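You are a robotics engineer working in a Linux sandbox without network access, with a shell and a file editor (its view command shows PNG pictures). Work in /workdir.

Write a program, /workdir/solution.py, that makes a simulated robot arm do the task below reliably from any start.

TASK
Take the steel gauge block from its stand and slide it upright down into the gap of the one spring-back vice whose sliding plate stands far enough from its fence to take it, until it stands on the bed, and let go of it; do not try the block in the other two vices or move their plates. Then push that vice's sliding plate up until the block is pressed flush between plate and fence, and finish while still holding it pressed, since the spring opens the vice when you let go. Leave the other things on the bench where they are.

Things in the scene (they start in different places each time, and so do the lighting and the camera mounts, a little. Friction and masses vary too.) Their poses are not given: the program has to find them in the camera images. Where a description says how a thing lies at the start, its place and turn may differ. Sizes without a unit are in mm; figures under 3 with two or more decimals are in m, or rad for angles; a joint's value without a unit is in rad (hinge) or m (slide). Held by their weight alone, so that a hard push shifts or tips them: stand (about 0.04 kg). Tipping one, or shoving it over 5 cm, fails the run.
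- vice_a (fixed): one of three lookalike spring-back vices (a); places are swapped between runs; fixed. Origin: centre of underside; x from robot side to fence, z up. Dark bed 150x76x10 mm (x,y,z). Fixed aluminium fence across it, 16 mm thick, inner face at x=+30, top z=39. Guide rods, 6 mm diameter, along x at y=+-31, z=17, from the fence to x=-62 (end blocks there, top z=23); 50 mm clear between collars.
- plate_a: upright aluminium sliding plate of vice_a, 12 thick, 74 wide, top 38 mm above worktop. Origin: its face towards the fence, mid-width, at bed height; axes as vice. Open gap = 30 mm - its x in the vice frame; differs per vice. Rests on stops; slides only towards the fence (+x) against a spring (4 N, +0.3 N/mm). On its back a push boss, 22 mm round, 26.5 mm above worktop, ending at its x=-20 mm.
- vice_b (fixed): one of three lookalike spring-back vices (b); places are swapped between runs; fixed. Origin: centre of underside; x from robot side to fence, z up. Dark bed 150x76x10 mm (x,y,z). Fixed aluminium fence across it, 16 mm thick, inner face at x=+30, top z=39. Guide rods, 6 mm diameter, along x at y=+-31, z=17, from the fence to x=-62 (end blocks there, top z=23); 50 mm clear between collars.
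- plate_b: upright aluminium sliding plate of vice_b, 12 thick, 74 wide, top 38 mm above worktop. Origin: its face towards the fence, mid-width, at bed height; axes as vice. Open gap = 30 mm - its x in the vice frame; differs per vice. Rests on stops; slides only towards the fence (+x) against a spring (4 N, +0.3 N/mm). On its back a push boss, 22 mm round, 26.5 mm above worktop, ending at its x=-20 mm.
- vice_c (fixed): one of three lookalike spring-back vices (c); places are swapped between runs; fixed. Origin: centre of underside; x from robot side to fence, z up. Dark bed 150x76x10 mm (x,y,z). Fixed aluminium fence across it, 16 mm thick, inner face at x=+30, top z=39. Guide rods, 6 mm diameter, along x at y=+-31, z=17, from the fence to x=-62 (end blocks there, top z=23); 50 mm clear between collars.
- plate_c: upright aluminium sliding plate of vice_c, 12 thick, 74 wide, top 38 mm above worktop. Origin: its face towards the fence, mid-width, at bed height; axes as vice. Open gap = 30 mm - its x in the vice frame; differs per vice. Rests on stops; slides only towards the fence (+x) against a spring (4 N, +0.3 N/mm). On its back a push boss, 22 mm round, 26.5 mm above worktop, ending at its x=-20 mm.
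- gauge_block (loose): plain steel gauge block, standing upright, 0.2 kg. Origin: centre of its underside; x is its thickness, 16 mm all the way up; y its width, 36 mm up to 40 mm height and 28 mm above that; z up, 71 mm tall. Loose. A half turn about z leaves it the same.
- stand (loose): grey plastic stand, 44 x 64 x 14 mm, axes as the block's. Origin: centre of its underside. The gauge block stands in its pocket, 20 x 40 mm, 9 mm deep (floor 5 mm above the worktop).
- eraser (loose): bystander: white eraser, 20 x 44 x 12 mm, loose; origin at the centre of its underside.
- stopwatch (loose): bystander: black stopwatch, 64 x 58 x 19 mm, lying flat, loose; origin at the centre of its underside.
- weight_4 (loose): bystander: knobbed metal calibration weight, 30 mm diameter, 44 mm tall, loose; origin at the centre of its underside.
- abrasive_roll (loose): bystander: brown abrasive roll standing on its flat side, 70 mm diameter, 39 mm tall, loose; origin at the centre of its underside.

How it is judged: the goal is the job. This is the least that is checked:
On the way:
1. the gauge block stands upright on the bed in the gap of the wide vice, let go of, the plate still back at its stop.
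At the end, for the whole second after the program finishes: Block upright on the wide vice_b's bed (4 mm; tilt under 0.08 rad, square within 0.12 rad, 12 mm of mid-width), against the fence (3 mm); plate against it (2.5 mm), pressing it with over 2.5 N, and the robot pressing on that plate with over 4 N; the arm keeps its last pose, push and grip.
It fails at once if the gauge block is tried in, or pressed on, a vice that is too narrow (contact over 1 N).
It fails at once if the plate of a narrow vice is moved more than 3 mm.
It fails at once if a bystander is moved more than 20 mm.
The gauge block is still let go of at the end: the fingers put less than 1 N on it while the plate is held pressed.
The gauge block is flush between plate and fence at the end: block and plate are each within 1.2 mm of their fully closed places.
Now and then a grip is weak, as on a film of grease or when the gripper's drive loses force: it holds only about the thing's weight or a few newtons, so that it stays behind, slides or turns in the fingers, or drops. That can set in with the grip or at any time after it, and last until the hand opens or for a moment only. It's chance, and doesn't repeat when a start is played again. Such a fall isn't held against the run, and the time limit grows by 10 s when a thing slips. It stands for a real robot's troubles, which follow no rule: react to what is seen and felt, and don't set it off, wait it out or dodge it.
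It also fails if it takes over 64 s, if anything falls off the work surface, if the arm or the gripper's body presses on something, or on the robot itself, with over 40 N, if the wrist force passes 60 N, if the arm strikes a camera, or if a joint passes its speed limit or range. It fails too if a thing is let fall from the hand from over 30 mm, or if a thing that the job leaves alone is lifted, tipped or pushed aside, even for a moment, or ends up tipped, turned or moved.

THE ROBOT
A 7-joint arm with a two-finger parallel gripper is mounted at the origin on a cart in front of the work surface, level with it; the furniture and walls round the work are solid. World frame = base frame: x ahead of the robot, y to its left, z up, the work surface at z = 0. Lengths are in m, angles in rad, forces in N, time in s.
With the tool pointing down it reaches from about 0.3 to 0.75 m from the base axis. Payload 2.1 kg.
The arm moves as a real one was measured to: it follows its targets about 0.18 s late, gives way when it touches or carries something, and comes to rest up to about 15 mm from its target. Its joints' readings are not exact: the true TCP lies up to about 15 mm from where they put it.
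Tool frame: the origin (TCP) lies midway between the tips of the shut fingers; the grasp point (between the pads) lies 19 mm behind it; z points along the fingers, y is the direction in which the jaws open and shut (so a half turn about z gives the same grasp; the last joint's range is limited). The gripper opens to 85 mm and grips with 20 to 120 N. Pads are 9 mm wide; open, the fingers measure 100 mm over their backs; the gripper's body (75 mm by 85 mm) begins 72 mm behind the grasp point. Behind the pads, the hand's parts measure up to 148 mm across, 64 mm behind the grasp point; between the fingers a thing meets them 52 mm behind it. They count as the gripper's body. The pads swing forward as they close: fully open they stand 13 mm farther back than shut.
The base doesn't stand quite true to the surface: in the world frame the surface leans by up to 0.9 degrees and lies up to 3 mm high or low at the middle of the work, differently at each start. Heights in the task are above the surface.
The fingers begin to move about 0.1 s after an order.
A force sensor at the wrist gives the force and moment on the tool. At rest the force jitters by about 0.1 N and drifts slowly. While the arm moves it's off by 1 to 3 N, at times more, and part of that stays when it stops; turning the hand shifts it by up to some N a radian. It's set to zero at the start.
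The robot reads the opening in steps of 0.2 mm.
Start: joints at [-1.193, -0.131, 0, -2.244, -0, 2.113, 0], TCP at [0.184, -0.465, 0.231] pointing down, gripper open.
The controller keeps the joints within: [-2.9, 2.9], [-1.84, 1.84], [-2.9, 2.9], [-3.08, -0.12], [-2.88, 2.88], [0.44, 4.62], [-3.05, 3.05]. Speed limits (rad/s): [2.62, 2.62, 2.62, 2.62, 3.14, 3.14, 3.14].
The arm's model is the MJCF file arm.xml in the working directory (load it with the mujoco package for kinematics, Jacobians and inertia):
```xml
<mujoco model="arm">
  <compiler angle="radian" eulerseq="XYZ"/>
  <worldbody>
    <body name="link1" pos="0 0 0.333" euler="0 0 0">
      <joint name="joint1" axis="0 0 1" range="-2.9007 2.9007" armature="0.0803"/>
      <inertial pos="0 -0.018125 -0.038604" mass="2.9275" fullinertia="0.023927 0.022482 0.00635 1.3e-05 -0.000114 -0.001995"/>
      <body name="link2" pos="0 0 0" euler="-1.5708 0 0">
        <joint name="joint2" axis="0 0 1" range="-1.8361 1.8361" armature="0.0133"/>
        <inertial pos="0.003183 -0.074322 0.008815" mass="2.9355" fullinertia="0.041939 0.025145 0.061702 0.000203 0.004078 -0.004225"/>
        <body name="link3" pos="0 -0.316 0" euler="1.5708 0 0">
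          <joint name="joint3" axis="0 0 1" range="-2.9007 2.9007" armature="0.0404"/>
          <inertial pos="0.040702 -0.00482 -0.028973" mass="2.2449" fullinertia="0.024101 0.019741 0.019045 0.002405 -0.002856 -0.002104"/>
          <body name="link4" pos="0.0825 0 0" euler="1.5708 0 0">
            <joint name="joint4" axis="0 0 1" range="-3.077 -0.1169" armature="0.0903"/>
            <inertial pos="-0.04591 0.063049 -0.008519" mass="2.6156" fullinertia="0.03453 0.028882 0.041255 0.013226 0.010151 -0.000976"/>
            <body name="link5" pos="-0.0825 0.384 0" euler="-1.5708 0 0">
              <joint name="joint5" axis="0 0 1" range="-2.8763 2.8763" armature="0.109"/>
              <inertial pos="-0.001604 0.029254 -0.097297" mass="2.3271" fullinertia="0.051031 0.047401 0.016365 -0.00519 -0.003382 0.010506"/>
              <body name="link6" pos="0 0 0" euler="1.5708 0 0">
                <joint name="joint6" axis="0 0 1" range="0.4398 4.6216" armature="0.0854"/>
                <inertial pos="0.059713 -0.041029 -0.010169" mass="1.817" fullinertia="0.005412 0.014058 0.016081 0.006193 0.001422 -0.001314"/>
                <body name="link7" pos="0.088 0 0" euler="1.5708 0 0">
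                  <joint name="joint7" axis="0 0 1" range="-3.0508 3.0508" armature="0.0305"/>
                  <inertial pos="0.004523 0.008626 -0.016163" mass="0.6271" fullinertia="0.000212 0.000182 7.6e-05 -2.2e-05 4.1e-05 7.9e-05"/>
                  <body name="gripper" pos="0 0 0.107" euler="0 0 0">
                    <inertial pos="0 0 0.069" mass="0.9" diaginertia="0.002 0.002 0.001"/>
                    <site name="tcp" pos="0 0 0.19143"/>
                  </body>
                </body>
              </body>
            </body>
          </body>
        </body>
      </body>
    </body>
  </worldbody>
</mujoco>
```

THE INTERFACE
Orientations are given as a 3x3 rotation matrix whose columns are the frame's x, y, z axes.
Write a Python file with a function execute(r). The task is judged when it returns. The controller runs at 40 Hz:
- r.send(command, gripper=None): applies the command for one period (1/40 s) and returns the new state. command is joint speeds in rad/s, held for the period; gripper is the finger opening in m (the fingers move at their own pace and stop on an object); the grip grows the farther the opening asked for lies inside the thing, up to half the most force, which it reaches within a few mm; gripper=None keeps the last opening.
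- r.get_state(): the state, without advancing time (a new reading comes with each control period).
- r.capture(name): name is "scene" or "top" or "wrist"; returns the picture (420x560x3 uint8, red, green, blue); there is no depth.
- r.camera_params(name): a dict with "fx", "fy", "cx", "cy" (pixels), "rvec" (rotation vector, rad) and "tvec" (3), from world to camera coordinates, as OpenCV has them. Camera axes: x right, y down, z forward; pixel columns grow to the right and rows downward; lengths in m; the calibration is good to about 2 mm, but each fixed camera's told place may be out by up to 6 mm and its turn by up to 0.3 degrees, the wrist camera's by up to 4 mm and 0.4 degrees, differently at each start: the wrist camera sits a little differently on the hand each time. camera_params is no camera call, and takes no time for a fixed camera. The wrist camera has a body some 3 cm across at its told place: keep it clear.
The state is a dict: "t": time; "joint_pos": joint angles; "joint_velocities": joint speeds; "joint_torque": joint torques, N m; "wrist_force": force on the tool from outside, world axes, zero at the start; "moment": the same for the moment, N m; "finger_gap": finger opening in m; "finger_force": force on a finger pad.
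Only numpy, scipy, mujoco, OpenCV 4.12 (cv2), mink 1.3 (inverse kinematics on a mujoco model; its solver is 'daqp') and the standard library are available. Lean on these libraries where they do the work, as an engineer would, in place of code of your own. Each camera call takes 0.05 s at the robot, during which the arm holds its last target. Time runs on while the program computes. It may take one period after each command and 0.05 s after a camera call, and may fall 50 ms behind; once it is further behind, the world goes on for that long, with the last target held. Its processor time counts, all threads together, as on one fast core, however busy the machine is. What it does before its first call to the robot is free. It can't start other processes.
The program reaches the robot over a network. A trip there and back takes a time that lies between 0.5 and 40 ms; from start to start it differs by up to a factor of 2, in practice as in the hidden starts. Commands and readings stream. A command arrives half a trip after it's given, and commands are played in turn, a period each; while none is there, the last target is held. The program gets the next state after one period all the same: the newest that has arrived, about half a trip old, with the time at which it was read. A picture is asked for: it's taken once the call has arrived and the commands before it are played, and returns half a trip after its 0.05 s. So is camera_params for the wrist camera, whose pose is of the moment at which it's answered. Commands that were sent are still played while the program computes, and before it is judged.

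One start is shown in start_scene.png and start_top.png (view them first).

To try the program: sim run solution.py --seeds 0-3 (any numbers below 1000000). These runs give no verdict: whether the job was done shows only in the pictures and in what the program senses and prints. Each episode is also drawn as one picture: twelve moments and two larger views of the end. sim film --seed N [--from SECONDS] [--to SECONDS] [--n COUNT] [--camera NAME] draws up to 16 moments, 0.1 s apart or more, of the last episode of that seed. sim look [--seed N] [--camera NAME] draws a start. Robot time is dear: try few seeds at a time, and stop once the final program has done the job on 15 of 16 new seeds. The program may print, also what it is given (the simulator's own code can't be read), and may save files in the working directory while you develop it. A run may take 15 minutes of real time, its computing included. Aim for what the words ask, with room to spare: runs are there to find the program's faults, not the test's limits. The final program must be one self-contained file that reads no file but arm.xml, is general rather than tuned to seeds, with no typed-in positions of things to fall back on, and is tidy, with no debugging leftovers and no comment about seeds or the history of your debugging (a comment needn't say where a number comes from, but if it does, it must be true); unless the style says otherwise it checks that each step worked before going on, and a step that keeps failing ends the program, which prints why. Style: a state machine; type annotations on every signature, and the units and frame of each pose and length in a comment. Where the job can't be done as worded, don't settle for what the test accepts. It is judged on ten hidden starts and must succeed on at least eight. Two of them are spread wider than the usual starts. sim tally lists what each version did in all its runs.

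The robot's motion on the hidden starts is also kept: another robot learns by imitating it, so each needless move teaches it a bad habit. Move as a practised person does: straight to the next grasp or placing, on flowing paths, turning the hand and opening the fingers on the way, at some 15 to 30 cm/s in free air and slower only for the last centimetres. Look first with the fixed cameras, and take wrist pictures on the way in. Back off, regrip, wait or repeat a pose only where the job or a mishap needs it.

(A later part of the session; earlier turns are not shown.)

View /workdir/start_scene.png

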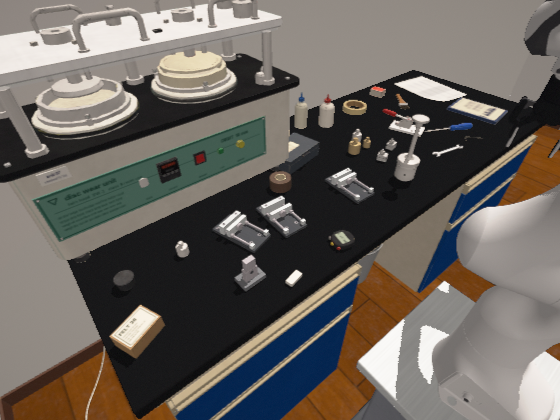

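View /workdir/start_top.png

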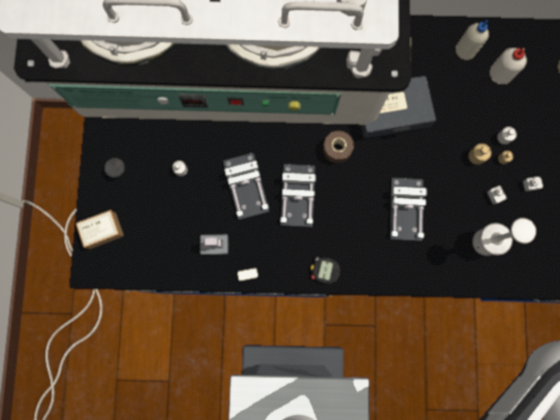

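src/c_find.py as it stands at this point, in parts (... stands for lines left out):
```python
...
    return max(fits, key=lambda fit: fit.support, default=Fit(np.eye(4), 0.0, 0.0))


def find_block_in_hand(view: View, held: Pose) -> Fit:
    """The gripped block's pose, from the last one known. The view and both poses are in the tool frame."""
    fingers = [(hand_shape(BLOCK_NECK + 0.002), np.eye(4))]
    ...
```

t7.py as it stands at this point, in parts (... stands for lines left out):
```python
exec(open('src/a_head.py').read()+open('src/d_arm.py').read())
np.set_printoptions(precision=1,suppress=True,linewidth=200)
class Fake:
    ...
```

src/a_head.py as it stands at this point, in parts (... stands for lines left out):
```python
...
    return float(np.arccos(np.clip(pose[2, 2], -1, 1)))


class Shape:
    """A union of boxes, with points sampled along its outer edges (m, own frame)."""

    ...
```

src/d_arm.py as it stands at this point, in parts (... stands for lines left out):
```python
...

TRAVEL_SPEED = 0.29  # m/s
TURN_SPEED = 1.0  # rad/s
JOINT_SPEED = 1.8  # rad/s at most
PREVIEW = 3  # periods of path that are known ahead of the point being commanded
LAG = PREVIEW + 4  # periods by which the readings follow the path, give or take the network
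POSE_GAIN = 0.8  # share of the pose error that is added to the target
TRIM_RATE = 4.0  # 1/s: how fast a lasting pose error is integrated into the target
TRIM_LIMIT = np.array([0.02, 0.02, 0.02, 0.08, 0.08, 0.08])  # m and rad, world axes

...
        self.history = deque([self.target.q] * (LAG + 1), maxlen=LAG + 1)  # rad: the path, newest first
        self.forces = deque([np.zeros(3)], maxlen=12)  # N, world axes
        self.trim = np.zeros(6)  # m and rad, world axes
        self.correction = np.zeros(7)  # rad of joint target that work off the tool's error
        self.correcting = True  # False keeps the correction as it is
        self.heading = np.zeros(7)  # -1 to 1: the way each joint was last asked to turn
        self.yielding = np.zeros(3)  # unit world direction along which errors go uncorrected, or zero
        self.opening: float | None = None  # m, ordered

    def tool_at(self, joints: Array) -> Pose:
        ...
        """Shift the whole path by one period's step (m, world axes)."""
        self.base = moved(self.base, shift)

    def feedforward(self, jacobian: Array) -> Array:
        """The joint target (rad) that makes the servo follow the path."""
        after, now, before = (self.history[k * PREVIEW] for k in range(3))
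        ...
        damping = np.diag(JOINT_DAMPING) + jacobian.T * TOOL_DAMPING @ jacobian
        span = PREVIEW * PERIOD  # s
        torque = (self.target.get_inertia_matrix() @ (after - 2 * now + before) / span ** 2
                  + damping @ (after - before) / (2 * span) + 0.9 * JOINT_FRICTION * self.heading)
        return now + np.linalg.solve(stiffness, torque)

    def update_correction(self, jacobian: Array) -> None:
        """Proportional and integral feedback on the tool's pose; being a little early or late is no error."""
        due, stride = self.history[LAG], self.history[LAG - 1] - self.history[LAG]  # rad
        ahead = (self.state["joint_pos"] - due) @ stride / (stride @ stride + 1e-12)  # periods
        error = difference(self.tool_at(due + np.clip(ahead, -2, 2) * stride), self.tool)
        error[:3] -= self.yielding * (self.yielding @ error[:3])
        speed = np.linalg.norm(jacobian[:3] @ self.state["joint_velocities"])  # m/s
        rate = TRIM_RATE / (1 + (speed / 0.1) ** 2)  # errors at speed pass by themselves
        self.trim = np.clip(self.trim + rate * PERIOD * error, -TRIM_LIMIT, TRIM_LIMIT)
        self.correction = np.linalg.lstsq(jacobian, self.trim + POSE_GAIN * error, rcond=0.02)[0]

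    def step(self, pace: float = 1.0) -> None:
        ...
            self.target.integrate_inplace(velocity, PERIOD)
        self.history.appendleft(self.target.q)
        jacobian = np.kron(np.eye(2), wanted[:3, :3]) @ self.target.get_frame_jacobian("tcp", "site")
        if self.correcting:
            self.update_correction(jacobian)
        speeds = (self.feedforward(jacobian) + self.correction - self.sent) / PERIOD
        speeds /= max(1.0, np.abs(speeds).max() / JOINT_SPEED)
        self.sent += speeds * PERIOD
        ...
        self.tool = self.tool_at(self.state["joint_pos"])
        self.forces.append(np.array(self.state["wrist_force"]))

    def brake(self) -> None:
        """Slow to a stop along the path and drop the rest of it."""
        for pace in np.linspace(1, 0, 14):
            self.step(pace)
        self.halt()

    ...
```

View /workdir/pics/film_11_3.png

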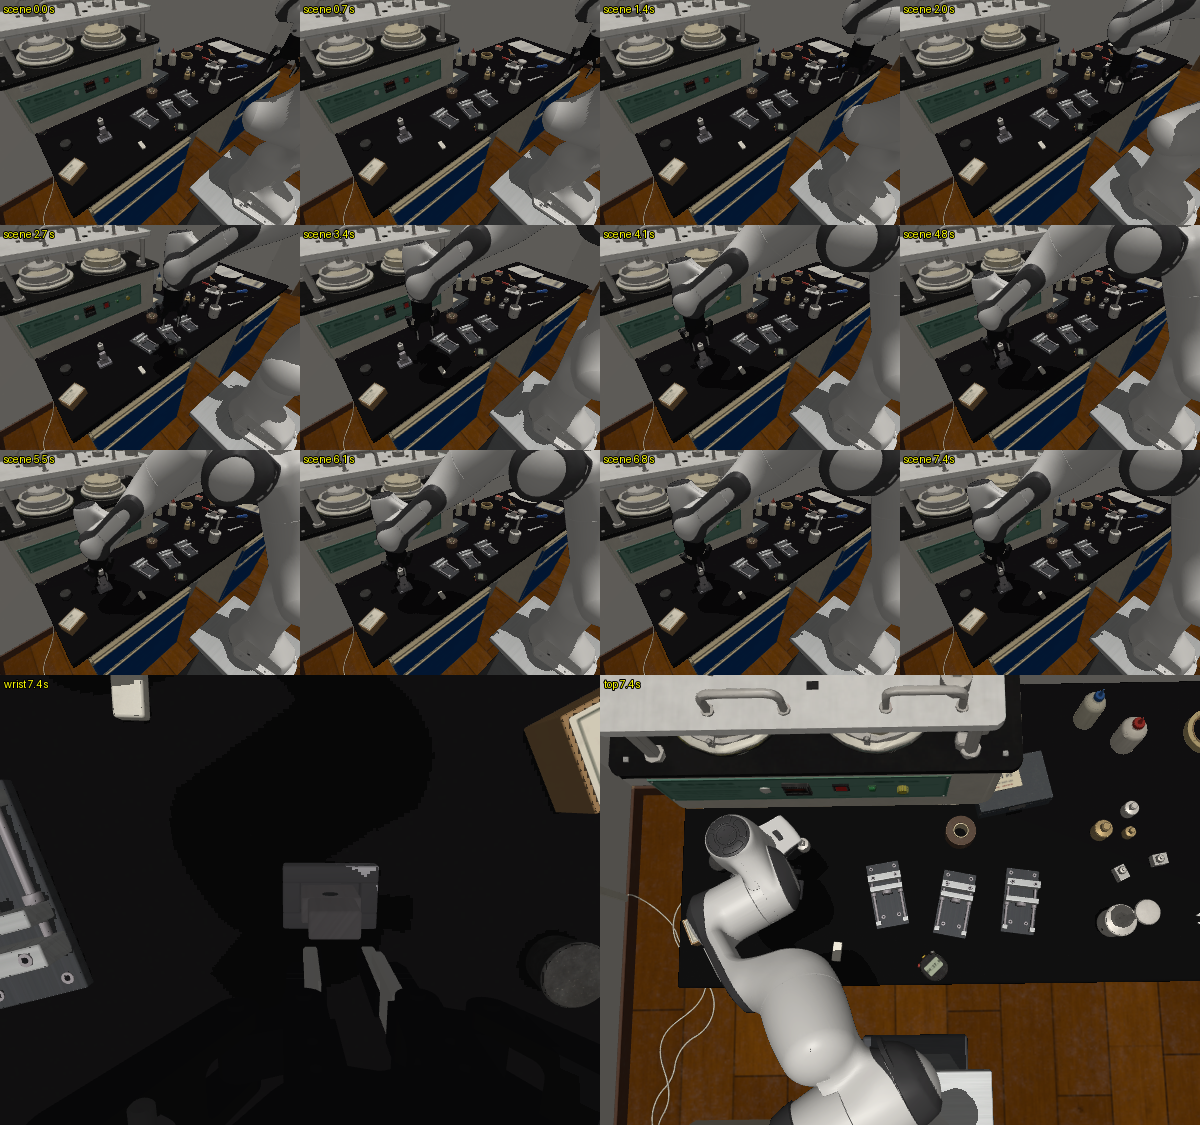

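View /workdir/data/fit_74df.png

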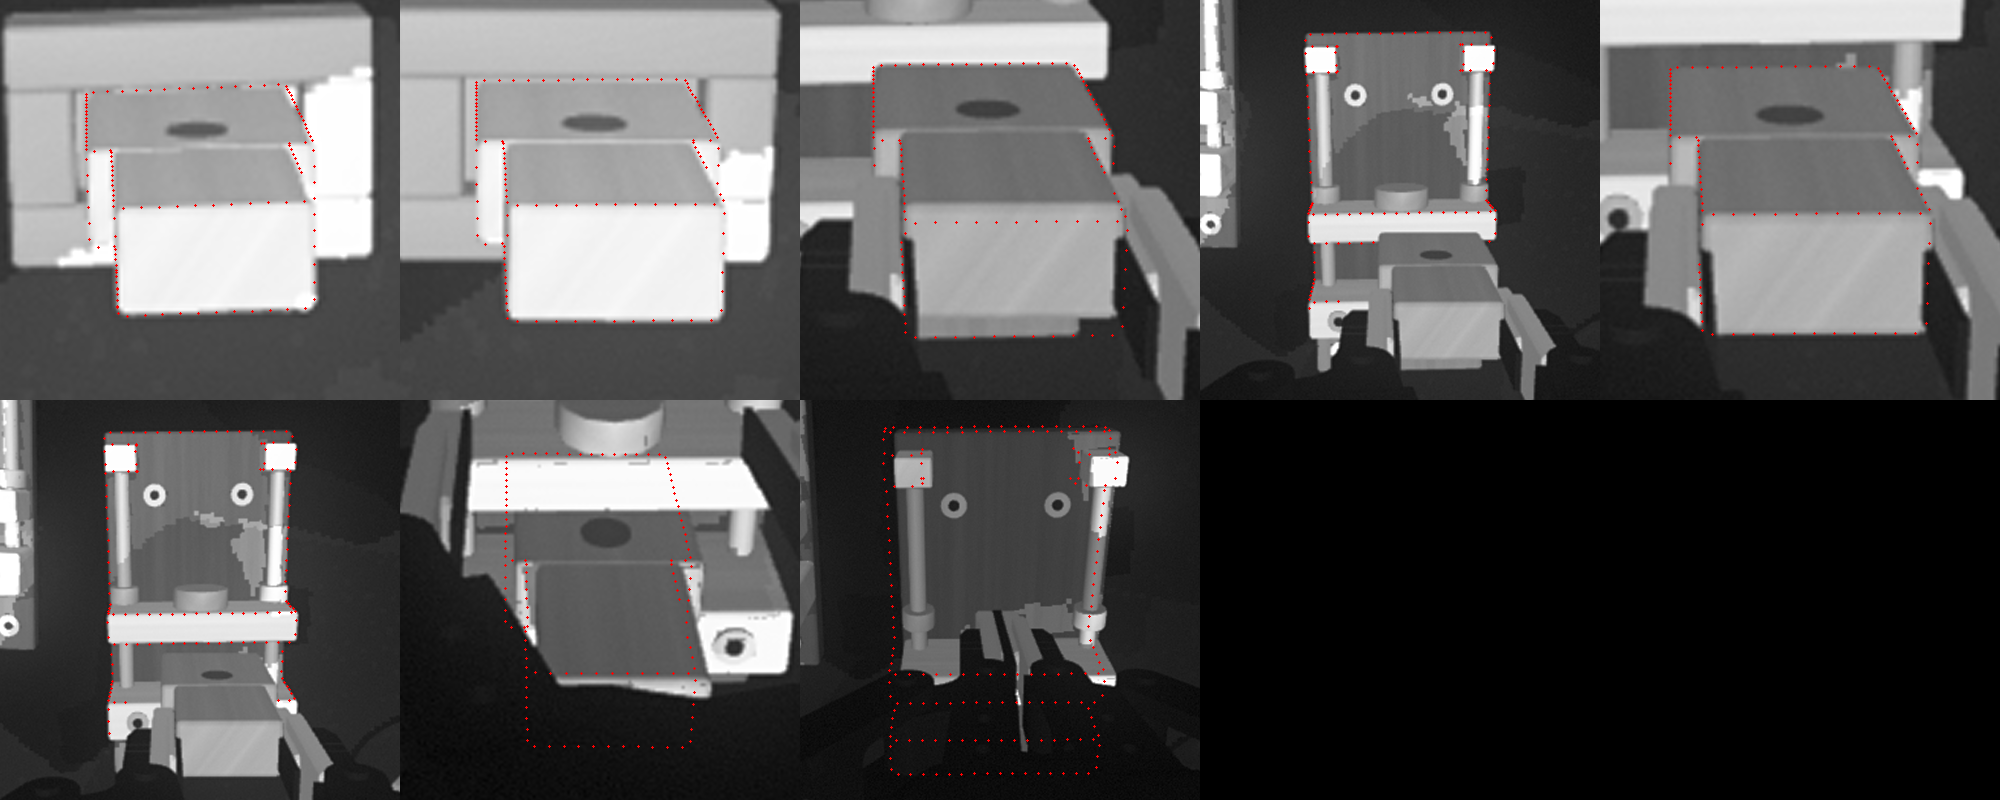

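```bash
cd /workdir; python - <<'E'
p='src/c_find.py';s=open(p).read()
a=s.index("def find_block_in_hand")
s=s[:a]+'''def find_change(before: View, after: View, stand: Array) -> Array:
    """Where something new lies on the bench (m, world); the stand's place if nothing does."""
    old, new = plan_view(before, 0.02), plan_view(after, 0.02)
    change = cv2.GaussianBlur(np.abs(new - np.polyval(np.polyfit(old.ravel(), new.ravel(), 1), old)), None, 5)
    change[np.hypot(PLAN_X[:, None] - stand[0], PLAN_Y - stand[1]) < 0.04] = 0
    _, most, _, (column, row) = cv2.minMaxLoc(change)
    print("  change", most, np.median(change), PLAN_X[row], PLAN_Y[column])  #DBG
    return np.array([PLAN_X[row], PLAN_Y[column], 0]) if most > np.median(change) + 0.5 else stand * (1, 1, 0)


def find_free_spot(top: View, landmarks: Array, near: Array) -> Array:
    """A bare place (m, world) among landmarks known to be on the bench, with room for a leaning hand."""
    plan = plan_view(top, 0.02)
    room = cv2.distanceTransform((plan < np.median(plan) + 2.5).astype(np.uint8), cv2.DIST_L2, 5) * CELL
    x, y = np.meshgrid(PLAN_X, PLAN_Y, indexing="ij")
    low, high = landmarks.min(0) - 0.04, landmarks.max(0) + 0.04
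    allowed = (x > low[0]) & (x < high[0]) & (y > low[1]) & (y < high[1]) & (np.hypot(x, y) > 0.53)
    merit = np.minimum(room, 0.08) - 0.05 * np.hypot(x - near[0], y - near[1]) - ~allowed
    best = np.unravel_index(merit.argmax(), merit.shape)
    return np.array([x[best], y[best], 0])


# ---------------------------------------------------------------- the block in wrist pictures

def find_block_in_hand(view: View, held: Pose, slipped: bool) -> Fit:
    """The gripped block's pose, from the last one known. The view and both poses are in the tool frame."""
    fingers = [(hand_shape(BLOCK_NECK + 0.002), np.eye(4))]
    spread = (0.002, 0.0007, 0.003, 0.005, 0.04, 0.02)
    fit = refine([view], BLOCK, held, spread, fingers)
    if slipped or fit.support < 0.88:
        pads = pose_of((0, 0, -0.008))
        guesses = [moved(pads, UP * slide, (0, pitch, 0)) @ np.linalg.inv(pads) @ squared_in_jaws(held)
                   for slide, pitch in product(np.arange(-0.008, 0.021, 0.004), np.arange(-0.27, 0.28, 0.09))]
        fits = [refine([view], BLOCK, squared_in_jaws(pose), spread, fingers)
                for _, pose in search(view, BLOCK, guesses, 8, fingers)[:5]]
        fit = max(fit, *fits, key=lambda fit: fit.support)
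    return fit


def find_fallen_block(view: View, place: Array, hand: Body) -> Fit:
    """The block near a place on the bench (m, world): standing, flat or on its side, perhaps on something."""
    rests = [((0, 0, 0), 0.0355, np.pi), ((0, np.pi / 2, 0), 0.008, 2 * np.pi), ((np.pi / 2, 0, 0), 0.018, 2 * np.pi)]
    fits = []
    for turn, middle, yaw_range in rests:  # rad; m from the support to the block's middle; rad
        guesses = [pose_of(place + UP * (middle + support), UP * yaw) @ pose_of(turn=turn) @ pose_of(-UP * 0.0355)
                   for yaw, support in product(np.arange(0, yaw_range, 0.1), (0, 0.018, 0.036))]
        for _, pose in search(view, BLOCK, guesses, 45, [hand])[:6]:
            for _ in range(2):
                fit = refine([view], BLOCK, pose, (0.01, 0.01, 0.01, 0.03, 0.03, 0.1), [hand])
                pose = fit.pose
            fits.append(fit)
    print("  fallen", [round(f.support, 2) for f in fits])  #DBG
    return max(fits, key=lambda fit: fit.support)


'''
open(p,'w').write(s)

p='src/a_head.py';s=open(p).read()
s=s.replace('''class Shape:''','''def hand_at(position: Sequence[float], tilt: float = 0.0) -> Pose:
    """Tool pose in a thing's frame: at a position (m), jaws along y, fingers down and tilted (rad) towards +x."""
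    return pose_of(position, (0, -tilt, 0)) @ pose_of(turn=(np.pi, 0, 0))


def squared_in_jaws(held: Pose) -> Pose:
    """A block's pose in the tool frame once the jaws have centred and squared it."""
    return hand_at(held[:3, 3] * (1, 0, 1), np.arctan2(held[0, 2], -held[2, 2]))


def outward(point: Array) -> Pose:
    """The level pose at a world point (m) whose x axis points away from the robot's base."""
    return pose_of(point, UP * np.arctan2(point[1], point[0]))


HALF_TURN = pose_of(turn=UP * np.pi)


class Shape:''',1)
open(p,'w').write(s)

p='src/d_arm.py';s=open(p).read()
s=s.replace("        self.correction = np.zeros(7)  # rad of joint target that work off the tool's error\n        self.correcting = True  # False keeps the correction as it is\n","")
s=s.replace("        self.opening: float","        self.thrust = np.zeros(3)  # N, world axes: force that the tool is to exert\n        self.opening: float")
s=s.replace("+ 0.9 * JOINT_FRICTION * self.heading)","+ 0.8 * JOINT_FRICTION * self.heading\n                  + jacobian[:3].T @ self.thrust)")
s=s.replace("def update_correction(self, jacobian: Array) -> None:","def feedback(self, jacobian: Array) -> Array:").replace("Proportional and integral feedback on the tool's pose; being a little early or late is no error.","The change of joint target (rad) that works off the tool's error; a little early or late is none.")
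s=s.replace("self.correction = np.linalg.lstsq","return np.linalg.lstsq").replace("        if self.correcting:\n            self.update_correction(jacobian)\n","").replace("+ self.correction -","+ self.feedback(jacobian) -")
s=s.replace('''        rate = TRIM_RATE / (1 + (speed / 0.1) ** 2)  # errors at speed pass by themselves
        self.trim = np.clip(''','''        rate = TRIM_RATE / (1 + (speed / 0.1) ** 2)  # errors at speed pass by themselves
        if not self.thrust.any():  # errors in contact would wind the trim up
            self.trim = np.clip(''').replace("TRIM_RATE = 4.0","TRIM_RATE = 3.5")
s=s.replace('''    def brake(self) -> None:
        """Slow to a stop along the path and drop the rest of it."""
        for pace in np.linspace(1, 0, 14):''','''    def brake(self) -> None:
        """Slow to a stop along the path and drop the rest of it."""
        speed = np.linalg.norm(difference(self.path(self.clock + PERIOD), self.path(self.clock))[:3]) / PERIOD
        for pace in np.linspace(1, 0, 4 + int(speed / BRAKING / PERIOD)):''').replace("JOINT_SPEED = ","BRAKING = 1.0  # m/s^2\nJOINT_SPEED = ",1)
open(p,'w').write(s)
E
cat > src/e_job.py <<'E'
# ---------------------------------------------------------------- the job

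GRIP_HEIGHT = 0.045  # m, block z of the fingertips: just above the shoulders
APPROACH_OPENING = 0.056  # m
GRIP_OPENING = 0.016  # m: far enough inside the block's neck for the full grip
RELEASE_OPENING = 0.046  # m
FIRM_GRIP = 40.0  # N on a pad; less is a weak grip
CARRY_HEIGHT = 0.070  # m from the bench up to the carried block's underside
PAD_HALF_WIDTH = 0.0045  # m, along tool x
PUSH_TILT = 0.2  # rad that the hand leans back from the block while it pushes
PRESS_FORCE = 10.0  # N on top of the spring's force
WRIST_LENGTH = 0.30  # m from the fingertips back to the wrist, along tool z
WRIST_REACH = 0.68  # m, world x: the wrist is not leant out farther than this
MAX_TRIES = 4  # visits of any one state


class State(Enum):
    """The steps of the job, then those that deal with mishaps."""

    SURVEY = auto()
    APPROACH = auto()
    GRASP = auto()
    LIFT = auto()
    CARRY = auto()
    INSERT = auto()
    RELEASE = auto()
    REACH_BOSS = auto()
    PRESS = auto()
    DONE = auto()
    PUT_BACK = auto()
    LOOK_BELOW = auto()
    SEARCH_BENCH = auto()
    PICK_FALLEN = auto()
    STAND_UP = auto()


class JobFailed(Exception):
    """The job cannot go on; the message says why."""


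class Job:
    """The state machine. Each state has a method of its name that returns the next state."""

    def __init__(self, robot: Any) -> None:
        self.robot = robot
        self.arm = Arm(robot)
        self.lens = robot.camera_params("wrist")
        self.home = self.arm.tool  # the tool's start, clear of the fixed cameras' view
        self.slipped = False  # whether the grip has been weak since the held block was last seen
        self.weak_periods = 0  # for how long the grip has been weak
        self.bias = np.zeros(3)  # m, world axes: the wrist camera's places less the top camera's
        self.top: View  # the bench at the start
        self.landmarks: Array  # m: the block's and the vices' places in that picture
        self.mount: Pose  # the wrist camera, tool frame
        self.vice: Vice  # the wide one
        self.vice_shape: Shape
        self.block: Pose  # where it was last known out of the hand
        self.stand: Pose | None  # frame of a block in its pocket; None once the block is elsewhere
        self.held: Pose  # the gripped block, tool frame

    def run(self) -> None:
        """Go through the states until the job is done or one of them keeps failing."""
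        state, visits = State.SURVEY, dict.fromkeys(State, 0)
        while state is not State.DONE:
            visits[state] += 1
            if visits[state] > MAX_TRIES:
                raise JobFailed(f"no success after {MAX_TRIES} tries from step {state.name}")
            print(f"[{self.arm.state['t']:.2f}] {state.name}")  #DBG
            state = getattr(self, state.name.lower())()

    def mishap(self, what: str, remedy: State) -> State:
        """Report what went wrong and pass on the state that deals with it."""
        print(f"{self.arm.state['t']:.1f} s: {what}")
        return remedy

    # ------------------------------------------------------------ sensing

    def look(self) -> tuple[View, Body]:
        """A wrist picture, and the hand as it stood when the picture was taken."""
        before = self.arm.state
        picture = self.robot.capture("wrist")
        after = self.arm.state = self.robot.get_state()
        share = 1 - 0.05 / max(after["t"] - before["t"], 0.05)  # it was taken 0.05 s before the later reading
        tool = self.arm.tool_at((1 - share) * np.array(before["joint_pos"]) + share * np.array(after["joint_pos"]))
        return View(picture, self.lens, tool @ self.mount), (hand_shape(before["finger_gap"]), tool)

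    def fixed_view(self, name: str) -> View:
        """A picture from a fixed camera."""
        return View(self.robot.capture(name), self.robot.camera_params(name))

    def grip_lost(self) -> bool:
        """Note a weak grip; True if the fingers have closed past the block's neck."""
        self.weak_periods = self.weak_periods + 1 if self.arm.state["finger_force"] < FIRM_GRIP else 0
        if self.weak_periods == 1: print("  weak at", self.arm.state["t"], self.arm.state["finger_force"])  #DBG
        self.slipped |= self.weak_periods > 0
        return self.arm.state["finger_gap"] < BLOCK_NECK - 0.007

    def sight_block(self) -> bool:
        """Update the standing block's pose from a wrist picture; False if it is not there."""
        view, hand = self.look()
        if self.stand is None:
            fit = locate(view, BLOCK, self.block, [hand])
        else:
            stand = locate(view, BLOCK_ON_STAND, self.stand, [hand]).pose
            around = [hand, (STAND, stand)]
            fit = max((refine([view], BLOCK, guess, (0.002, 0.002, 0.0003, 0.003, 0.003, 0.03), around)
                       for guess in (stand, search(view, BLOCK, [stand], 5, around)[0][1])),
                      key=lambda fit: fit.support)
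            self.stand = stand
        print("  block", P(fit.pose), round(fit.support, 2))  #DBG
        DRAW(view, BLOCK, fit.pose, [hand])  #DBG
        if fit.support > 0.62:
            self.block = fit.pose
        return fit.support > 0.62

    def sight_held(self, view: View) -> None:
        """Update the block's pose in the fingers from a wrist picture."""
        fit = find_block_in_hand(view.seen_from(self.mount), self.held, self.slipped)
        print("  held", P(fit.pose @ hand_at((0, 0, 0))), round(fit.support, 2))  #DBG
        DRAW(view.seen_from(self.mount), BLOCK, fit.pose, [(hand_shape(0.03), np.eye(4))])  #DBG
        if fit.support > 0.6:
            self.held, self.slipped = fit.pose, False

    def sight_vice(self, view: View, others: Sequence[Body]) -> bool:
        """Update the wide vice's pose from a wrist picture; False if it is not recognised."""
        fit = locate(view, self.vice_shape, self.vice.pose, others, PLATE_BOX)
        print("  vice", P(fit.pose), round(fit.support, 2), round(fit.slide * 1e3, 1), "block in vice", P(np.linalg.inv(fit.pose) @ others[-1][1]))  #DBG
        DRAW(view, self.vice_shape, fit.pose, others)  #DBG
        recognised = fit.support > 0.55 and self.vice.gap - fit.slide > BLOCK_THICKNESS + 0.002
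        if recognised:
            self.vice.pose = fit.pose
        return recognised

    def sight_gap(self) -> bool:
        """Update the poses of the held block and of the vice from one wrist picture."""
        view, hand = self.look()
        self.sight_held(view)
        return self.sight_vice(view, [hand, (BLOCK, hand[1] @ self.held)])

    def stands_in_gap(self, view: View, hand: Body) -> bool:
        """Whether a wrist picture shows the block upright on the bed between plate and fence."""
        around = [hand, (self.vice_shape, self.vice.pose)]
        middle = self.in_gap(BED_TOP)
        guesses = [middle @ pose_of(turn=UP * yaw) for yaw in (-0.12, 0, 0.12)]
        guess = search(view, BLOCK, guesses, 20, around)[0][1]
        fit = refine([view], BLOCK, guess, (0.003, 0.003, 0.003, 0.02, 0.02, 0.05), around)
        offset = np.linalg.inv(middle) @ fit.pose
        print("  in gap", P(offset), round(fit.support, 2))  #DBG
        DRAW(view, BLOCK, fit.pose, around)  #DBG
        return fit.support > 0.6 and lean(offset) < 0.1 and all(np.abs(offset[:3, 3]) < (0.007, 0.011, 0.006))

    # ------------------------------------------------------------ shared moves and poses

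    def in_gap(self, height: float) -> Pose:
        """The block upright in the middle of the gap, its underside at this vice z (m)."""
        return self.vice.pose @ pose_of((FENCE_FACE - self.vice.gap / 2, 0, height))

    def holding(self, block: Pose) -> Pose:
        """The tool pose that gives the held block this pose."""
        return block @ np.linalg.inv(self.held)

    def above_bed(self) -> float:
        """Height (m) of the held block's underside above the wide vice's bed."""
        return float((np.linalg.inv(self.in_gap(BED_TOP)) @ self.arm.tool @ self.held)[2, 3])

    def close_on(self, width: float) -> bool:
        """Grip a part of the block that is this wide (m); False if the fingers stop elsewhere."""
        arm = self.arm
        arm.opening = width - (BLOCK_NECK - GRIP_OPENING)
        arm.play(early=-0.8, until=lambda: arm.state["finger_force"] > 3)
        arm.play(early=-0.1)
        self.slipped, self.weak_periods = False, 0
        return abs(arm.state["finger_gap"] - width) < 0.005

    def let_go(self, opening: float) -> None:
        """Open the fingers towards this opening (m), until they are clear of the block."""
        arm, gripped = self.arm, self.arm.state["finger_gap"]
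        arm.opening = opening
        if not arm.play(early=-1.0, until=lambda: arm.state["finger_gap"] > min(gripped + 0.008, opening - 0.001)):
            raise JobFailed("the fingers do not open")

    def set_down(self, block: Pose) -> None:
        """Lower the held block to this pose, slowly at the end, until it is felt to stand; then let go."""
        arm = self.arm
        arm.move(self.holding(moved(block, UP * 0.006)), speed=0.06, overlap=0.3)
        arm.move(self.holding(moved(block, -UP * 0.016)), speed=0.02, overlap=0.5)
        arm.play(early=arm.remaining() - 0.3)
        free = arm.force(6)
        arm.play(until=lambda: (arm.force() - free)[2] > 5)
        arm.ease_off()
        self.let_go(APPROACH_OPENING)

    # ------------------------------------------------------------ the steps of the job

    def survey(self) -> State:
        """Find the wide vice and the block with the fixed cameras, and correct the wrist camera's mount."""
        self.top, scene = self.fixed_view("top"), self.fixed_view("scene")
        mount = wrist_mount(View(self.robot.capture("wrist"), self.lens), self.arm.tool)
        vices = find_vices(self.top)
        block = find_block_on_stand(self.top, scene, vices)
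        print("   gaps", [round(v.gap * 1e3, 1) for v in vices], P(vices[0].pose), P(block.pose), round(mount.support, 2))  #DBG
        if mount.support < 0.6:
            return self.mishap("the wrist camera does not show the fingers", State.SURVEY)
        if not vices or vices[0].gap < BLOCK_THICKNESS + 0.002:
            return self.mishap("no vice with a wide enough gap is seen", State.SURVEY)
        if block.support < 0.5:
            return self.mishap("the block on its stand is not seen", State.SURVEY)
        self.mount, self.vice, self.block, self.stand = mount.pose, vices[0], block.pose, block.pose
        self.vice_shape = vice_shape(self.vice.gap)
        self.landmarks = np.array([thing.pose[:3, 3] for thing in (block, *vices)])
        return State.APPROACH

    def approach(self) -> State:
        """Travel to above the block, and take a first wrist picture on arriving."""
        arm = self.arm
        arm.opening = APPROACH_OPENING
        arm.move(self.block @ hand_at((0, 0, GRIP_HEIGHT + 0.09)), overlap=0.25)
        arm.move(moved(arm.path(), -UP * 0.03), overlap=0.35)
        arm.play(early=0.2)
        if not self.sight_block():
            return self.mishap("the block is not where it was expected", State.LOOK_BELOW)
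        if not self.bias.any() and self.stand is not None:
            self.bias = self.block[:3, 3] - self.landmarks[0]
            self.vice.pose = moved(self.vice.pose, self.bias)
        return State.GRASP

    def grasp(self) -> State:
        """Come down round the block's neck, looking once more on the way, and grip it."""
        arm, grip = self.arm, hand_at((0, 0, GRIP_HEIGHT))
        height = (np.linalg.inv(self.block) @ arm.path())[2, 3] - GRIP_HEIGHT  # m above the grip
        arm.correct(self.block @ moved(grip, UP * np.clip(height, 0, 0.05)), 0.5)
        arm.move(self.block @ grip, speed=0.07, overlap=0.5)
        arm.play(early=0.65)
        if self.sight_block():
            arm.fine_correct(self.block @ grip, np.zeros(3))
        arm.play()
        arm.play(early=-0.6, until=lambda: arm.arrived(0.003))
        if not self.close_on(BLOCK_NECK):
            return self.mishap("the fingers did not close on the block's neck", State.LOOK_BELOW)
        print("  gripped", P(np.linalg.inv(arm.tool) @ self.block @ hand_at((0, 0, 0))), arm.state["finger_gap"], round(arm.state["finger_force"]), arm.force())  #DBG
        if arm.state["finger_force"] < FIRM_GRIP:
            self.let_go(RELEASE_OPENING)
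            return self.mishap("the grip is weak", State.GRASP)
        self.held = squared_in_jaws(np.linalg.inv(arm.tool) @ self.block)
        return State.LIFT

    def lift(self) -> State:
        """Draw the block straight up, feeling whether the grip holds."""
        self.arm.move(moved(self.arm.path(), UP * (CARRY_HEIGHT - 0.005)), speed=0.16)
        if self.arm.play(early=0.3, until=lambda: self.grip_lost() or self.weak_periods > 2):
            return self.mishap("the grip gave way in the lift", State.PUT_BACK)
        return State.CARRY

    def carry(self) -> State:
        """Carry the block to above the wide vice, and sight the gap on arriving."""
        arm = self.arm
        arm.move(self.holding(self.in_gap(CARRY_HEIGHT)), overlap=0.3)
        if arm.play(until=lambda: self.grip_lost() or self.slipped):
            arm.correct(moved(arm.path(), UP * 0.015), 0.6)  # a block that has slid hangs lower
        if arm.play(until=self.grip_lost):
            return self.mishap("the block slipped out of the fingers", State.LOOK_BELOW)
        if not self.sight_gap():
            return self.mishap("the vice is not recognised from above", State.CARRY)
        return State.INSERT

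    def insert(self) -> State:
        """Line the block up as it sinks towards the gap, and slide it down until the bed is felt."""
        arm, depth = self.arm, BED_TOP - 0.014  # m, vice z at which to give up feeling for the bed
        arm.correct(self.holding(self.in_gap(CARRY_HEIGHT - 0.004)), 0.5)
        arm.move(self.holding(self.in_gap(BED_TOP + 0.005)), speed=0.045, overlap=0.45)
        arm.move(self.holding(self.in_gap(depth)), speed=0.02, overlap=0.5)
        lost = arm.play(early=arm.remaining() - 0.6, until=self.grip_lost)
        if not lost:
            self.sight_gap()
            error = np.linalg.inv(self.in_gap(depth)) @ arm.path() @ self.held
            if lean(error) > 0.07 or np.linalg.norm(error[:2, 3]) > 0.004:
                arm.halt()
                return self.mishap("the block is out of line with the gap", State.INSERT)
            arm.fine_correct(self.holding(self.in_gap(depth)), self.held[:3, 3])
            free = arm.force(8)
            arm.play(until=lambda: self.grip_lost()
                     or (arm.force() - free)[2] > (3 if self.above_bed() < 0.003 else 5))
            print("  down", P(np.linalg.inv(self.vice.pose) @ arm.tool @ self.held), arm.force() - free)  #DBG
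        arm.ease_off()
        if self.grip_lost():
            return self.mishap("the block slipped out of the fingers", State.LOOK_BELOW)
        if self.slipped or abs(self.above_bed()) > 0.004:
            self.slipped = True
            self.sight_held(self.look()[0])
        if self.above_bed() > 0.006:
            arm.move(moved(arm.path(), UP * (CARRY_HEIGHT - BED_TOP - self.above_bed())), speed=0.1)
            arm.play()
            return self.mishap("the block stopped short of the bed", State.CARRY)
        return State.RELEASE

    def release(self) -> State:
        """Let go of the block and see that it stands."""
        self.let_go(RELEASE_OPENING)
        if not self.stands_in_gap(*self.look()):
            return self.mishap("the block is not seen standing in the gap", State.LOOK_BELOW)
        return State.REACH_BOSS

    def reach_boss(self) -> State:
        """Swing back over the plate and down behind its boss, shutting the fingers on the way."""
        arm = self.arm
        behind = FENCE_FACE - self.vice.gap - BOSS_DEPTH - PAD_HALF_WIDTH - 0.009  # m, vice x
        arm.move(self.vice.pose @ hand_at((behind, 0, FENCE_TOP + 0.018), PUSH_TILT), speed=0.11, overlap=0.1)
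        arm.move(self.vice.pose @ hand_at((behind, 0, BOSS_HEIGHT - 0.001), PUSH_TILT), speed=0.08, overlap=0.3)
        arm.play(early=0.55)
        arm.opening = 0.0
        free = arm.force(12)
        if arm.play(early=0.15, until=lambda: (arm.force() - free)[2] > 8):
            arm.ease_off()
            return self.mishap("the fingers met something behind the plate", State.LOOK_BELOW)
        return State.PRESS

    def press(self) -> State:
        """Push the plate up against the block and build up a steady force, which the arm then keeps."""
        arm, ahead = self.arm, self.vice.pose[:3, 0]
        shut = FENCE_FACE - BLOCK_THICKNESS - BOSS_DEPTH - PAD_HALF_WIDTH  # m, vice x of the tool
        wanted = 4 + 300 * (self.vice.gap - BLOCK_THICKNESS) + PRESS_FORCE  # N
        arm.move(self.vice.pose @ hand_at((shut, 0, BOSS_HEIGHT - 0.001), PUSH_TILT), speed=0.025, overlap=0.15)
        arm.play(early=arm.remaining() - 0.4)
        free, arm.yielding = arm.force(8), ahead
        thrust, push, steady = 0.0, 0.0, 0.0  # N ordered, N felt, s for which that has been enough
        for _ in range(round(5 / PERIOD)):
            push = (free - arm.force()) @ ahead
            steady = steady + PERIOD if push > (wanted - 2 if steady else wanted) else 0.0
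            if steady > 0.35 and arm.remaining() <= 0:
                break
            if not steady and (thrust or push > 3 or arm.remaining() <= 0):
                thrust = min(thrust + 14 * PERIOD, wanted + 12)
            arm.thrust = thrust * ahead
            arm.step()
        short = shut - (np.linalg.inv(self.vice.pose) @ arm.tool)[0, 3]  # m, along vice x
        print("  pressed", P(np.linalg.inv(self.vice.pose) @ arm.tool @ hand_at((0, 0, 0))), arm.force() - free, round(thrust, 1))  #DBG
        if steady and abs(short) < 0.005:
            print(f"Done: the plate is held against the block with {push:.1f} N.")
            return State.DONE
        arm.thrust, arm.yielding = np.zeros(3), np.zeros(3)
        arm.move(moved(arm.path(), -ahead * 0.018), speed=0.025)
        arm.play()
        return self.mishap(f"the plate stopped {short / MM:.1f} mm short, at {push:.1f} N", State.LOOK_BELOW)

    # ------------------------------------------------------------ dealing with mishaps

    def put_back(self) -> State:
        """Return a weakly held block to where it stood, to grip it anew."""
        self.arm.brake()
        if self.arm.play(early=-0.15, until=self.grip_lost):
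            return State.LOOK_BELOW
        self.set_down(self.block)
        return State.GRASP if self.sight_block() else State.LOOK_BELOW

    def look_below(self) -> State:
        """Open and raise the hand, and see whether the block stands below it: in the gap or where it was."""
        arm = self.arm
        arm.brake()
        self.let_go(RELEASE_OPENING)
        arm.move(moved(arm.path(), UP * max(self.bias[2] + 0.115 - arm.path()[2, 3], 0)), speed=0.15)
        arm.play(early=-0.2)
        arm.opening = APPROACH_OPENING
        if np.linalg.norm((arm.tool - self.vice.pose)[:2, 3]) < 0.08:
            view, hand = self.look()
            if self.sight_vice(view, [hand, (BLOCK, self.in_gap(BED_TOP))]) and self.stands_in_gap(view, hand):
                arm.move(self.in_gap(BED_TOP) @ hand_at((-0.04, 0, 0.085), PUSH_TILT), speed=0.15)
                return State.REACH_BOSS
        if np.linalg.norm((arm.tool - self.block)[:2, 3]) < 0.08 and self.sight_block():
            return State.GRASP
        return State.SEARCH_BENCH

    def search_bench(self) -> State:
        """Clear the top camera's view to see where the block went, then look at it from close above."""
        arm = self.arm
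        arm.move(moved(arm.path(), UP * 0.08))
        arm.move(outward(np.array([0.36, arm.path()[1, 3] / 2, self.home[2, 3]])) @ hand_at((0, 0, 0)), overlap=0.5)
        arm.move(self.home, overlap=0.5)
        arm.play()
        place = find_change(self.top, self.fixed_view("top"), self.landmarks[0]) + self.bias
        if place[0] > WRIST_REACH:
            raise JobFailed("the block has fallen out of reach")
        arm.move(outward(place) @ hand_at((0.01, 0, 0.125)))
        arm.play(early=-0.25)
        view, hand = self.look()
        fit = find_fallen_block(view, place, hand)
        print("  found", P(fit.pose), fit.support, lean(fit.pose))  #DBG
        DRAW(view, BLOCK, fit.pose, [hand])  #DBG
        if fit.support < 0.7:
            raise JobFailed("the block is lost, or lies in a way that is not recognised")
        self.block, self.stand = fit.pose, None
        if lean(self.block) > 0.4:
            return State.PICK_FALLEN
        if self.block[:3, 0] @ place < 0:
            self.block = self.block @ HALF_TURN
        return State.APPROACH

    def pick_fallen(self) -> State:
        """Grip the lying block by its neck, the hand leaning over its top end."""
        arm = self.arm
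        quarters = min(range(4), key=lambda k: (self.block @ pose_of(turn=UP * k * np.pi / 2))[2, 0])
        lying = self.block @ pose_of(turn=UP * quarters * np.pi / 2)  # the block's frame, turned to have x down
        width, depth = (BLOCK_THICKNESS, 0.008) if quarters % 2 else (BLOCK_NECK, 0.003)  # m, its y and x
        grips = [lying @ hand_at((depth, 0, 0.049), tilt) for tilt in (0.95, 1.1, 1.22)]
        grip = next((grip for grip in grips if apply(grip, -UP * WRIST_LENGTH)[0] < WRIST_REACH), None)
        if grip is None:
            raise JobFailed("the fallen block lies where the hand cannot lean over it")
        if grip[:3, 0] @ outward(grip[:3, 3])[:3, 0] < -0.6:  # beyond the last joint's range
            grip = grip @ HALF_TURN
        arm.opening = width + 0.024
        arm.move(grip @ pose_of(-UP * 0.07), speed=0.15)
        arm.play(early=-0.25)
        view, hand = self.look()
        fit = locate(view, BLOCK, self.block, [hand])
        print("  lying", P(fit.pose), fit.support, quarters)  #DBG
        DRAW(view, BLOCK, fit.pose, [hand])  #DBG
        if fit.support < 0.6:
            return self.mishap("the fallen block is not seen from close by", State.LOOK_BELOW)
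        grip, self.block = fit.pose @ np.linalg.inv(self.block) @ grip, fit.pose
        arm.correct(grip @ pose_of(-UP * 0.06), 0.5)
        arm.move(grip, speed=0.05, overlap=0.3)
        free = arm.force(6)
        if arm.play(early=-0.2, until=lambda: (arm.force() - free)[2] > 6):
            arm.ease_off()
            arm.move(moved(arm.path(), UP * 0.003))
        if not self.close_on(width):
            return self.mishap("the fingers did not close on the fallen block", State.LOOK_BELOW)
        self.held = np.linalg.inv(arm.tool) @ self.block
        return State.STAND_UP

    def stand_up(self) -> State:
        """Turn the block upright in the air and stand it on a bare part of the bench."""
        arm, gripped = self.arm, self.arm.state["finger_gap"]
        spot = outward(find_free_spot(self.top, self.landmarks, self.block[:3, 3]) + self.bias)

        def ease(block: Pose) -> float:
            """High if the hand leans towards the robot and the last joint is well inside its range."""
            tool = np.linalg.inv(spot) @ self.holding(block)
            turn = np.linalg.norm(difference(self.holding(block), arm.tool)[3:])
            return tool[0, 2] - 3 * max(tool[1, 1] - 0.55, 0) - 0.1 * turn

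        upright = max((spot @ pose_of(turn=UP * yaw) for yaw in np.arange(0, 2 * np.pi, 0.1)), key=ease)
        arm.move(moved(arm.path(), UP * 0.12), speed=0.15)
        arm.move(self.holding(moved(upright, UP * 0.08)), speed=0.2, overlap=0.5)
        arm.move(self.holding(moved(upright, UP * 0.03)), speed=0.1, overlap=0.3)
        if arm.play(until=lambda: arm.state["finger_gap"] < gripped - 0.005):
            return self.mishap("the block slipped out of the fingers", State.LOOK_BELOW)
        self.set_down(upright)
        landed = arm.tool @ self.held
        print("  stood", P(np.linalg.inv(upright) @ landed))  #DBG
        self.block = upright if upright[:3, 0] @ spot[:3, 0] > 0 else upright @ HALF_TURN
        self.block[:2, 3] = landed[:2, 3]
        arm.move(moved(arm.path() @ pose_of(-UP * 0.02), UP * 0.06), speed=0.12)
        return State.APPROACH


def execute(r: Any) -> None:
    """Do the job on robot r, or print why it could not be done."""
    cv2.setNumThreads(1)
    try:
        Job(r).run()
    except JobFailed as reason:
        print(f"Stopped: {reason}.")
E
python - <<'E'
p='/workdir/src/d_arm.py';s=open(p).read()
a=s.index("    def nudge");b=s.index("    def feedforward");open(p,'w').write(s[:a]+s[b:])
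E
sh build.sh; sim run dev.py --seeds 8-11 | grep -v -e '^ *\[' -e drawn -e printed
```

```text
seed 8: ran (15.2 s, 0.29 s of it while the program computed)
  peaks (forces smoothed over 0.04 s; joint_speed as a share of its limit): {'wrist_N': 18.04, 'joint_speed': 0.32}
    tag 7cab
    vice support [0.92, 0.88, 0.79, 0.28, 0.25, 0.16, 0.15]
    stand support [0.87, 0.42, 0.42, 0.41]
       gaps [24.2, 11.0, 9.0] [ 516.4 -164.1   -0.1   -0.1    0.   -56.1] [ 567.1  225.5    5.     1.     0.5 -605.1] 0.97
      block [ 577.5  222.6    5.1    0.4  -17.1 -553.1] 0.81
      block [ 576.4  223.3    6.4   -0.1  -16.7 -559.9] 0.9
      gripped [ 0.2  0.3 45.7 -1.  -1.7  4.9] 0.025872 61 [ 0.6 -0.6  2.1]
      held [ 0.1  0.1 45.9  0.1  2.6 16.9] 0.95
      vice [ 521.9 -170.3    2.8   -6.9    1.3  -44.1] 0.96 -0.0 block in vice [ 22.5   6.6  65.6   8.6  -4.4 -21. ]
      held [ 0.1 -0.1 45.8  2.1  3.1 17. ] 0.96
      vice [ 521.7 -170.1    2.5  -11.2   10.1  -45.7] 0.95 -0.2 block in vice [16.7  0.9 59.8  9.  -5.9 -0.5]
      down [17.9  0.2  9.3  6.6 -9.8  1.4] [-0.2  0.2  3.2]
      in gap [  0.4  -0.1  -1.3  -6.8 -10.8   5.6] 0.92
      pressed [  -9.9   -0.1   26.5    5.4 -190.1    6.1] [-17.7  -3.1   1.7] 22.4
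    Done: the plate is held against the block with 17.6 N.
seed 9: ran (15.7 s, 0.29 s of it while the program computed)
  peaks (forces smoothed over 0.04 s; joint_speed as a share of its limit): {'wrist_N': 18.17, 'joint_speed': 0.34}
    tag 2397
    vice support [0.84, 0.83, 0.75, 0.31, 0.2, 0.17, 0.12]
    stand support [0.92, 0.53, 0.44, 0.41]
       gaps [24.0, 10.8, 9.2] [ 504.6 -125.6   -0.1   -0.2    0.1  168. ] [462.2 343.2   4.9   0.3  -0.4 380.5] 0.95
      block [464.1 338.8   3.4  -7.5  -0.8 399.5] 0.91
      block [463.  339.    6.7  -4.2  -3.7 408.6] 0.74
      gripped [ 0.3  0.7 45.4  2.8  2.2 -9.6] 0.025696 61 [-0.7  1.3 -0.2]
      held [ 1.2  0.1 46.7  5.9  3.1  0.7] 0.91
      vice [ 502.  -135.5    3.3  -16.3   21.4  173.5] 0.93 -0.4 block in vice [ 22.5   6.4  62.9  19.7 -21.7  -0.5]
      held [ 0.4 -0.  46.8  9.  -8.1  1.9] 0.92
      vice [ 501.8 -135.4    2.7  -22.7   30.2  173.3] 0.88 -0.5 block in vice [16.8  2.3 60.  14.9  1.   1.2]
      down [18.8 -0.3  9.9  7.9 -1.1 -1.1] [-0.7 -0.   3.3]
      in gap [  1.5  -0.4  -0.6  -1.3 -31.5   1.6] 0.9
      pressed [  -9.2   -0.4   26.6    4.2 -194.8    7.2] [-16.3  -7.5   1.9] 21.0
    Done: the plate is held against the block with 17.4 N.
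seed 10: ran (15.44 s, 0.36 s of it while the program computed)
  peaks (forces smoothed over 0.04 s; joint_speed as a share of its limit): {'wrist_N': 18.14, 'joint_speed': 0.32}
    tag e451
    vice support [0.97, 0.88, 0.85, 0.24, 0.23, 0.18, 0.09]
    stand support [0.92, 0.41, 0.41, 0.4]
       gaps [24.2, 11.2, 9.0] [510.9 -36.8  -0.1  -0.1   0.  139.4] [ 497.   308.     5.     1.     1.3 -314.3] 0.95
      block [ 505.5  300.7   10.8   -3.2   -9.2 -303.7] 0.84
      block [ 504.8  301.7   10.9   -2.7   -9.  -301.5] 0.83
      gripped [ 1.   1.  45.5 -0.4 -1.  -2.6] 0.025872 62 [-0.2 -0.5 -0.5]
      held [ 0.9  0.1 46.   5.2  1.6 -3.6] 0.97
      vice [516.8 -46.9   4.4  -8.   10.8 140.9] 0.93 -0.0 block in vice [ 19.5   2.2  70.4  11.2 -13.3   5.9]
      held [ 1.  -0.  46.   7.   1.6 -7.4] 0.97
      vice [517.  -46.8   4.1 -10.2  14.8 140.5] 0.95 -0.2 block in vice [17.1  2.1 60.6  8.5 -3.8  7.1]
      down [18.8 -0.1  8.8  3.5 -7.4  4.1] [-0.4 -0.2  3.3]
      in gap [  0.5  -0.5  -0.9  -5.7 -23.5  -9. ] 0.9
      pressed [  -9.9   -0.3   26.6    5.1 -189.5    6.5] [-16.7  -6.2   2.2] 22.8
    Done: the plate is held against the block with 17.5 N.
seed 11: ran (16.1 s, 0.32 s of it while the program computed)
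  peaks (forces smoothed over 0.04 s; joint_speed as a share of its limit): {'wrist_N': 18.2, 'joint_speed': 0.31}
    tag 9c88
    vice support [0.9, 0.82, 0.8, 0.26, 0.17, 0.15, 0.13]
    stand support [0.92, 0.47, 0.46, 0.43]
       gaps [24.0, 11.2, 9.0] [ 443.3 -298.5   -0.3   -0.    -0.3 -148.3] [546.5 323.7   4.8   0.1  -0.1  27.5] 0.96
      block [566.3 323.4   2.2  -7.  -22.1  40. ] 0.81
      block [565.4 323.4   3.5  -2.1 -26.6  40.9] 0.92
      gripped [-0.2  0.2 45.7  4.8  3.3 -2.9] 0.025872 61 [-0.1 -0.1  1.5]
      held [-0.2 -0.1 45.6  2.9  5.9  4.1] 0.96
      vice [ 453.5 -308.     2.1  -12.2   -2.3 -141.9] 0.86 -0.4 block in vice [26.5 15.4 64.2 15.8  1.2 -1.7]
      held [-0.  -0.2 45.9  4.9  6.9  2.3] 0.94
      vice [ 453.2 -307.4    0.7  -15.9   11.1 -141.4] 0.89 -0.6 block in vice [ 17.8   1.1  60.    9.4 -11.    1.7]
      down [ 18.1   0.1   9.7   6.8 -15.3   2.8] [-0.1  0.2  3.5]
      in gap [ -0.2   0.1   0.1   5.1 -22.9  17. ] 0.88
      pressed [  -9.7   -0.4   26.6    3.9 -195.3    8. ] [-17.8  -1.5   1.6] 20.3
    Done: the plate is held against the block with 17.4 N.
4 run
```

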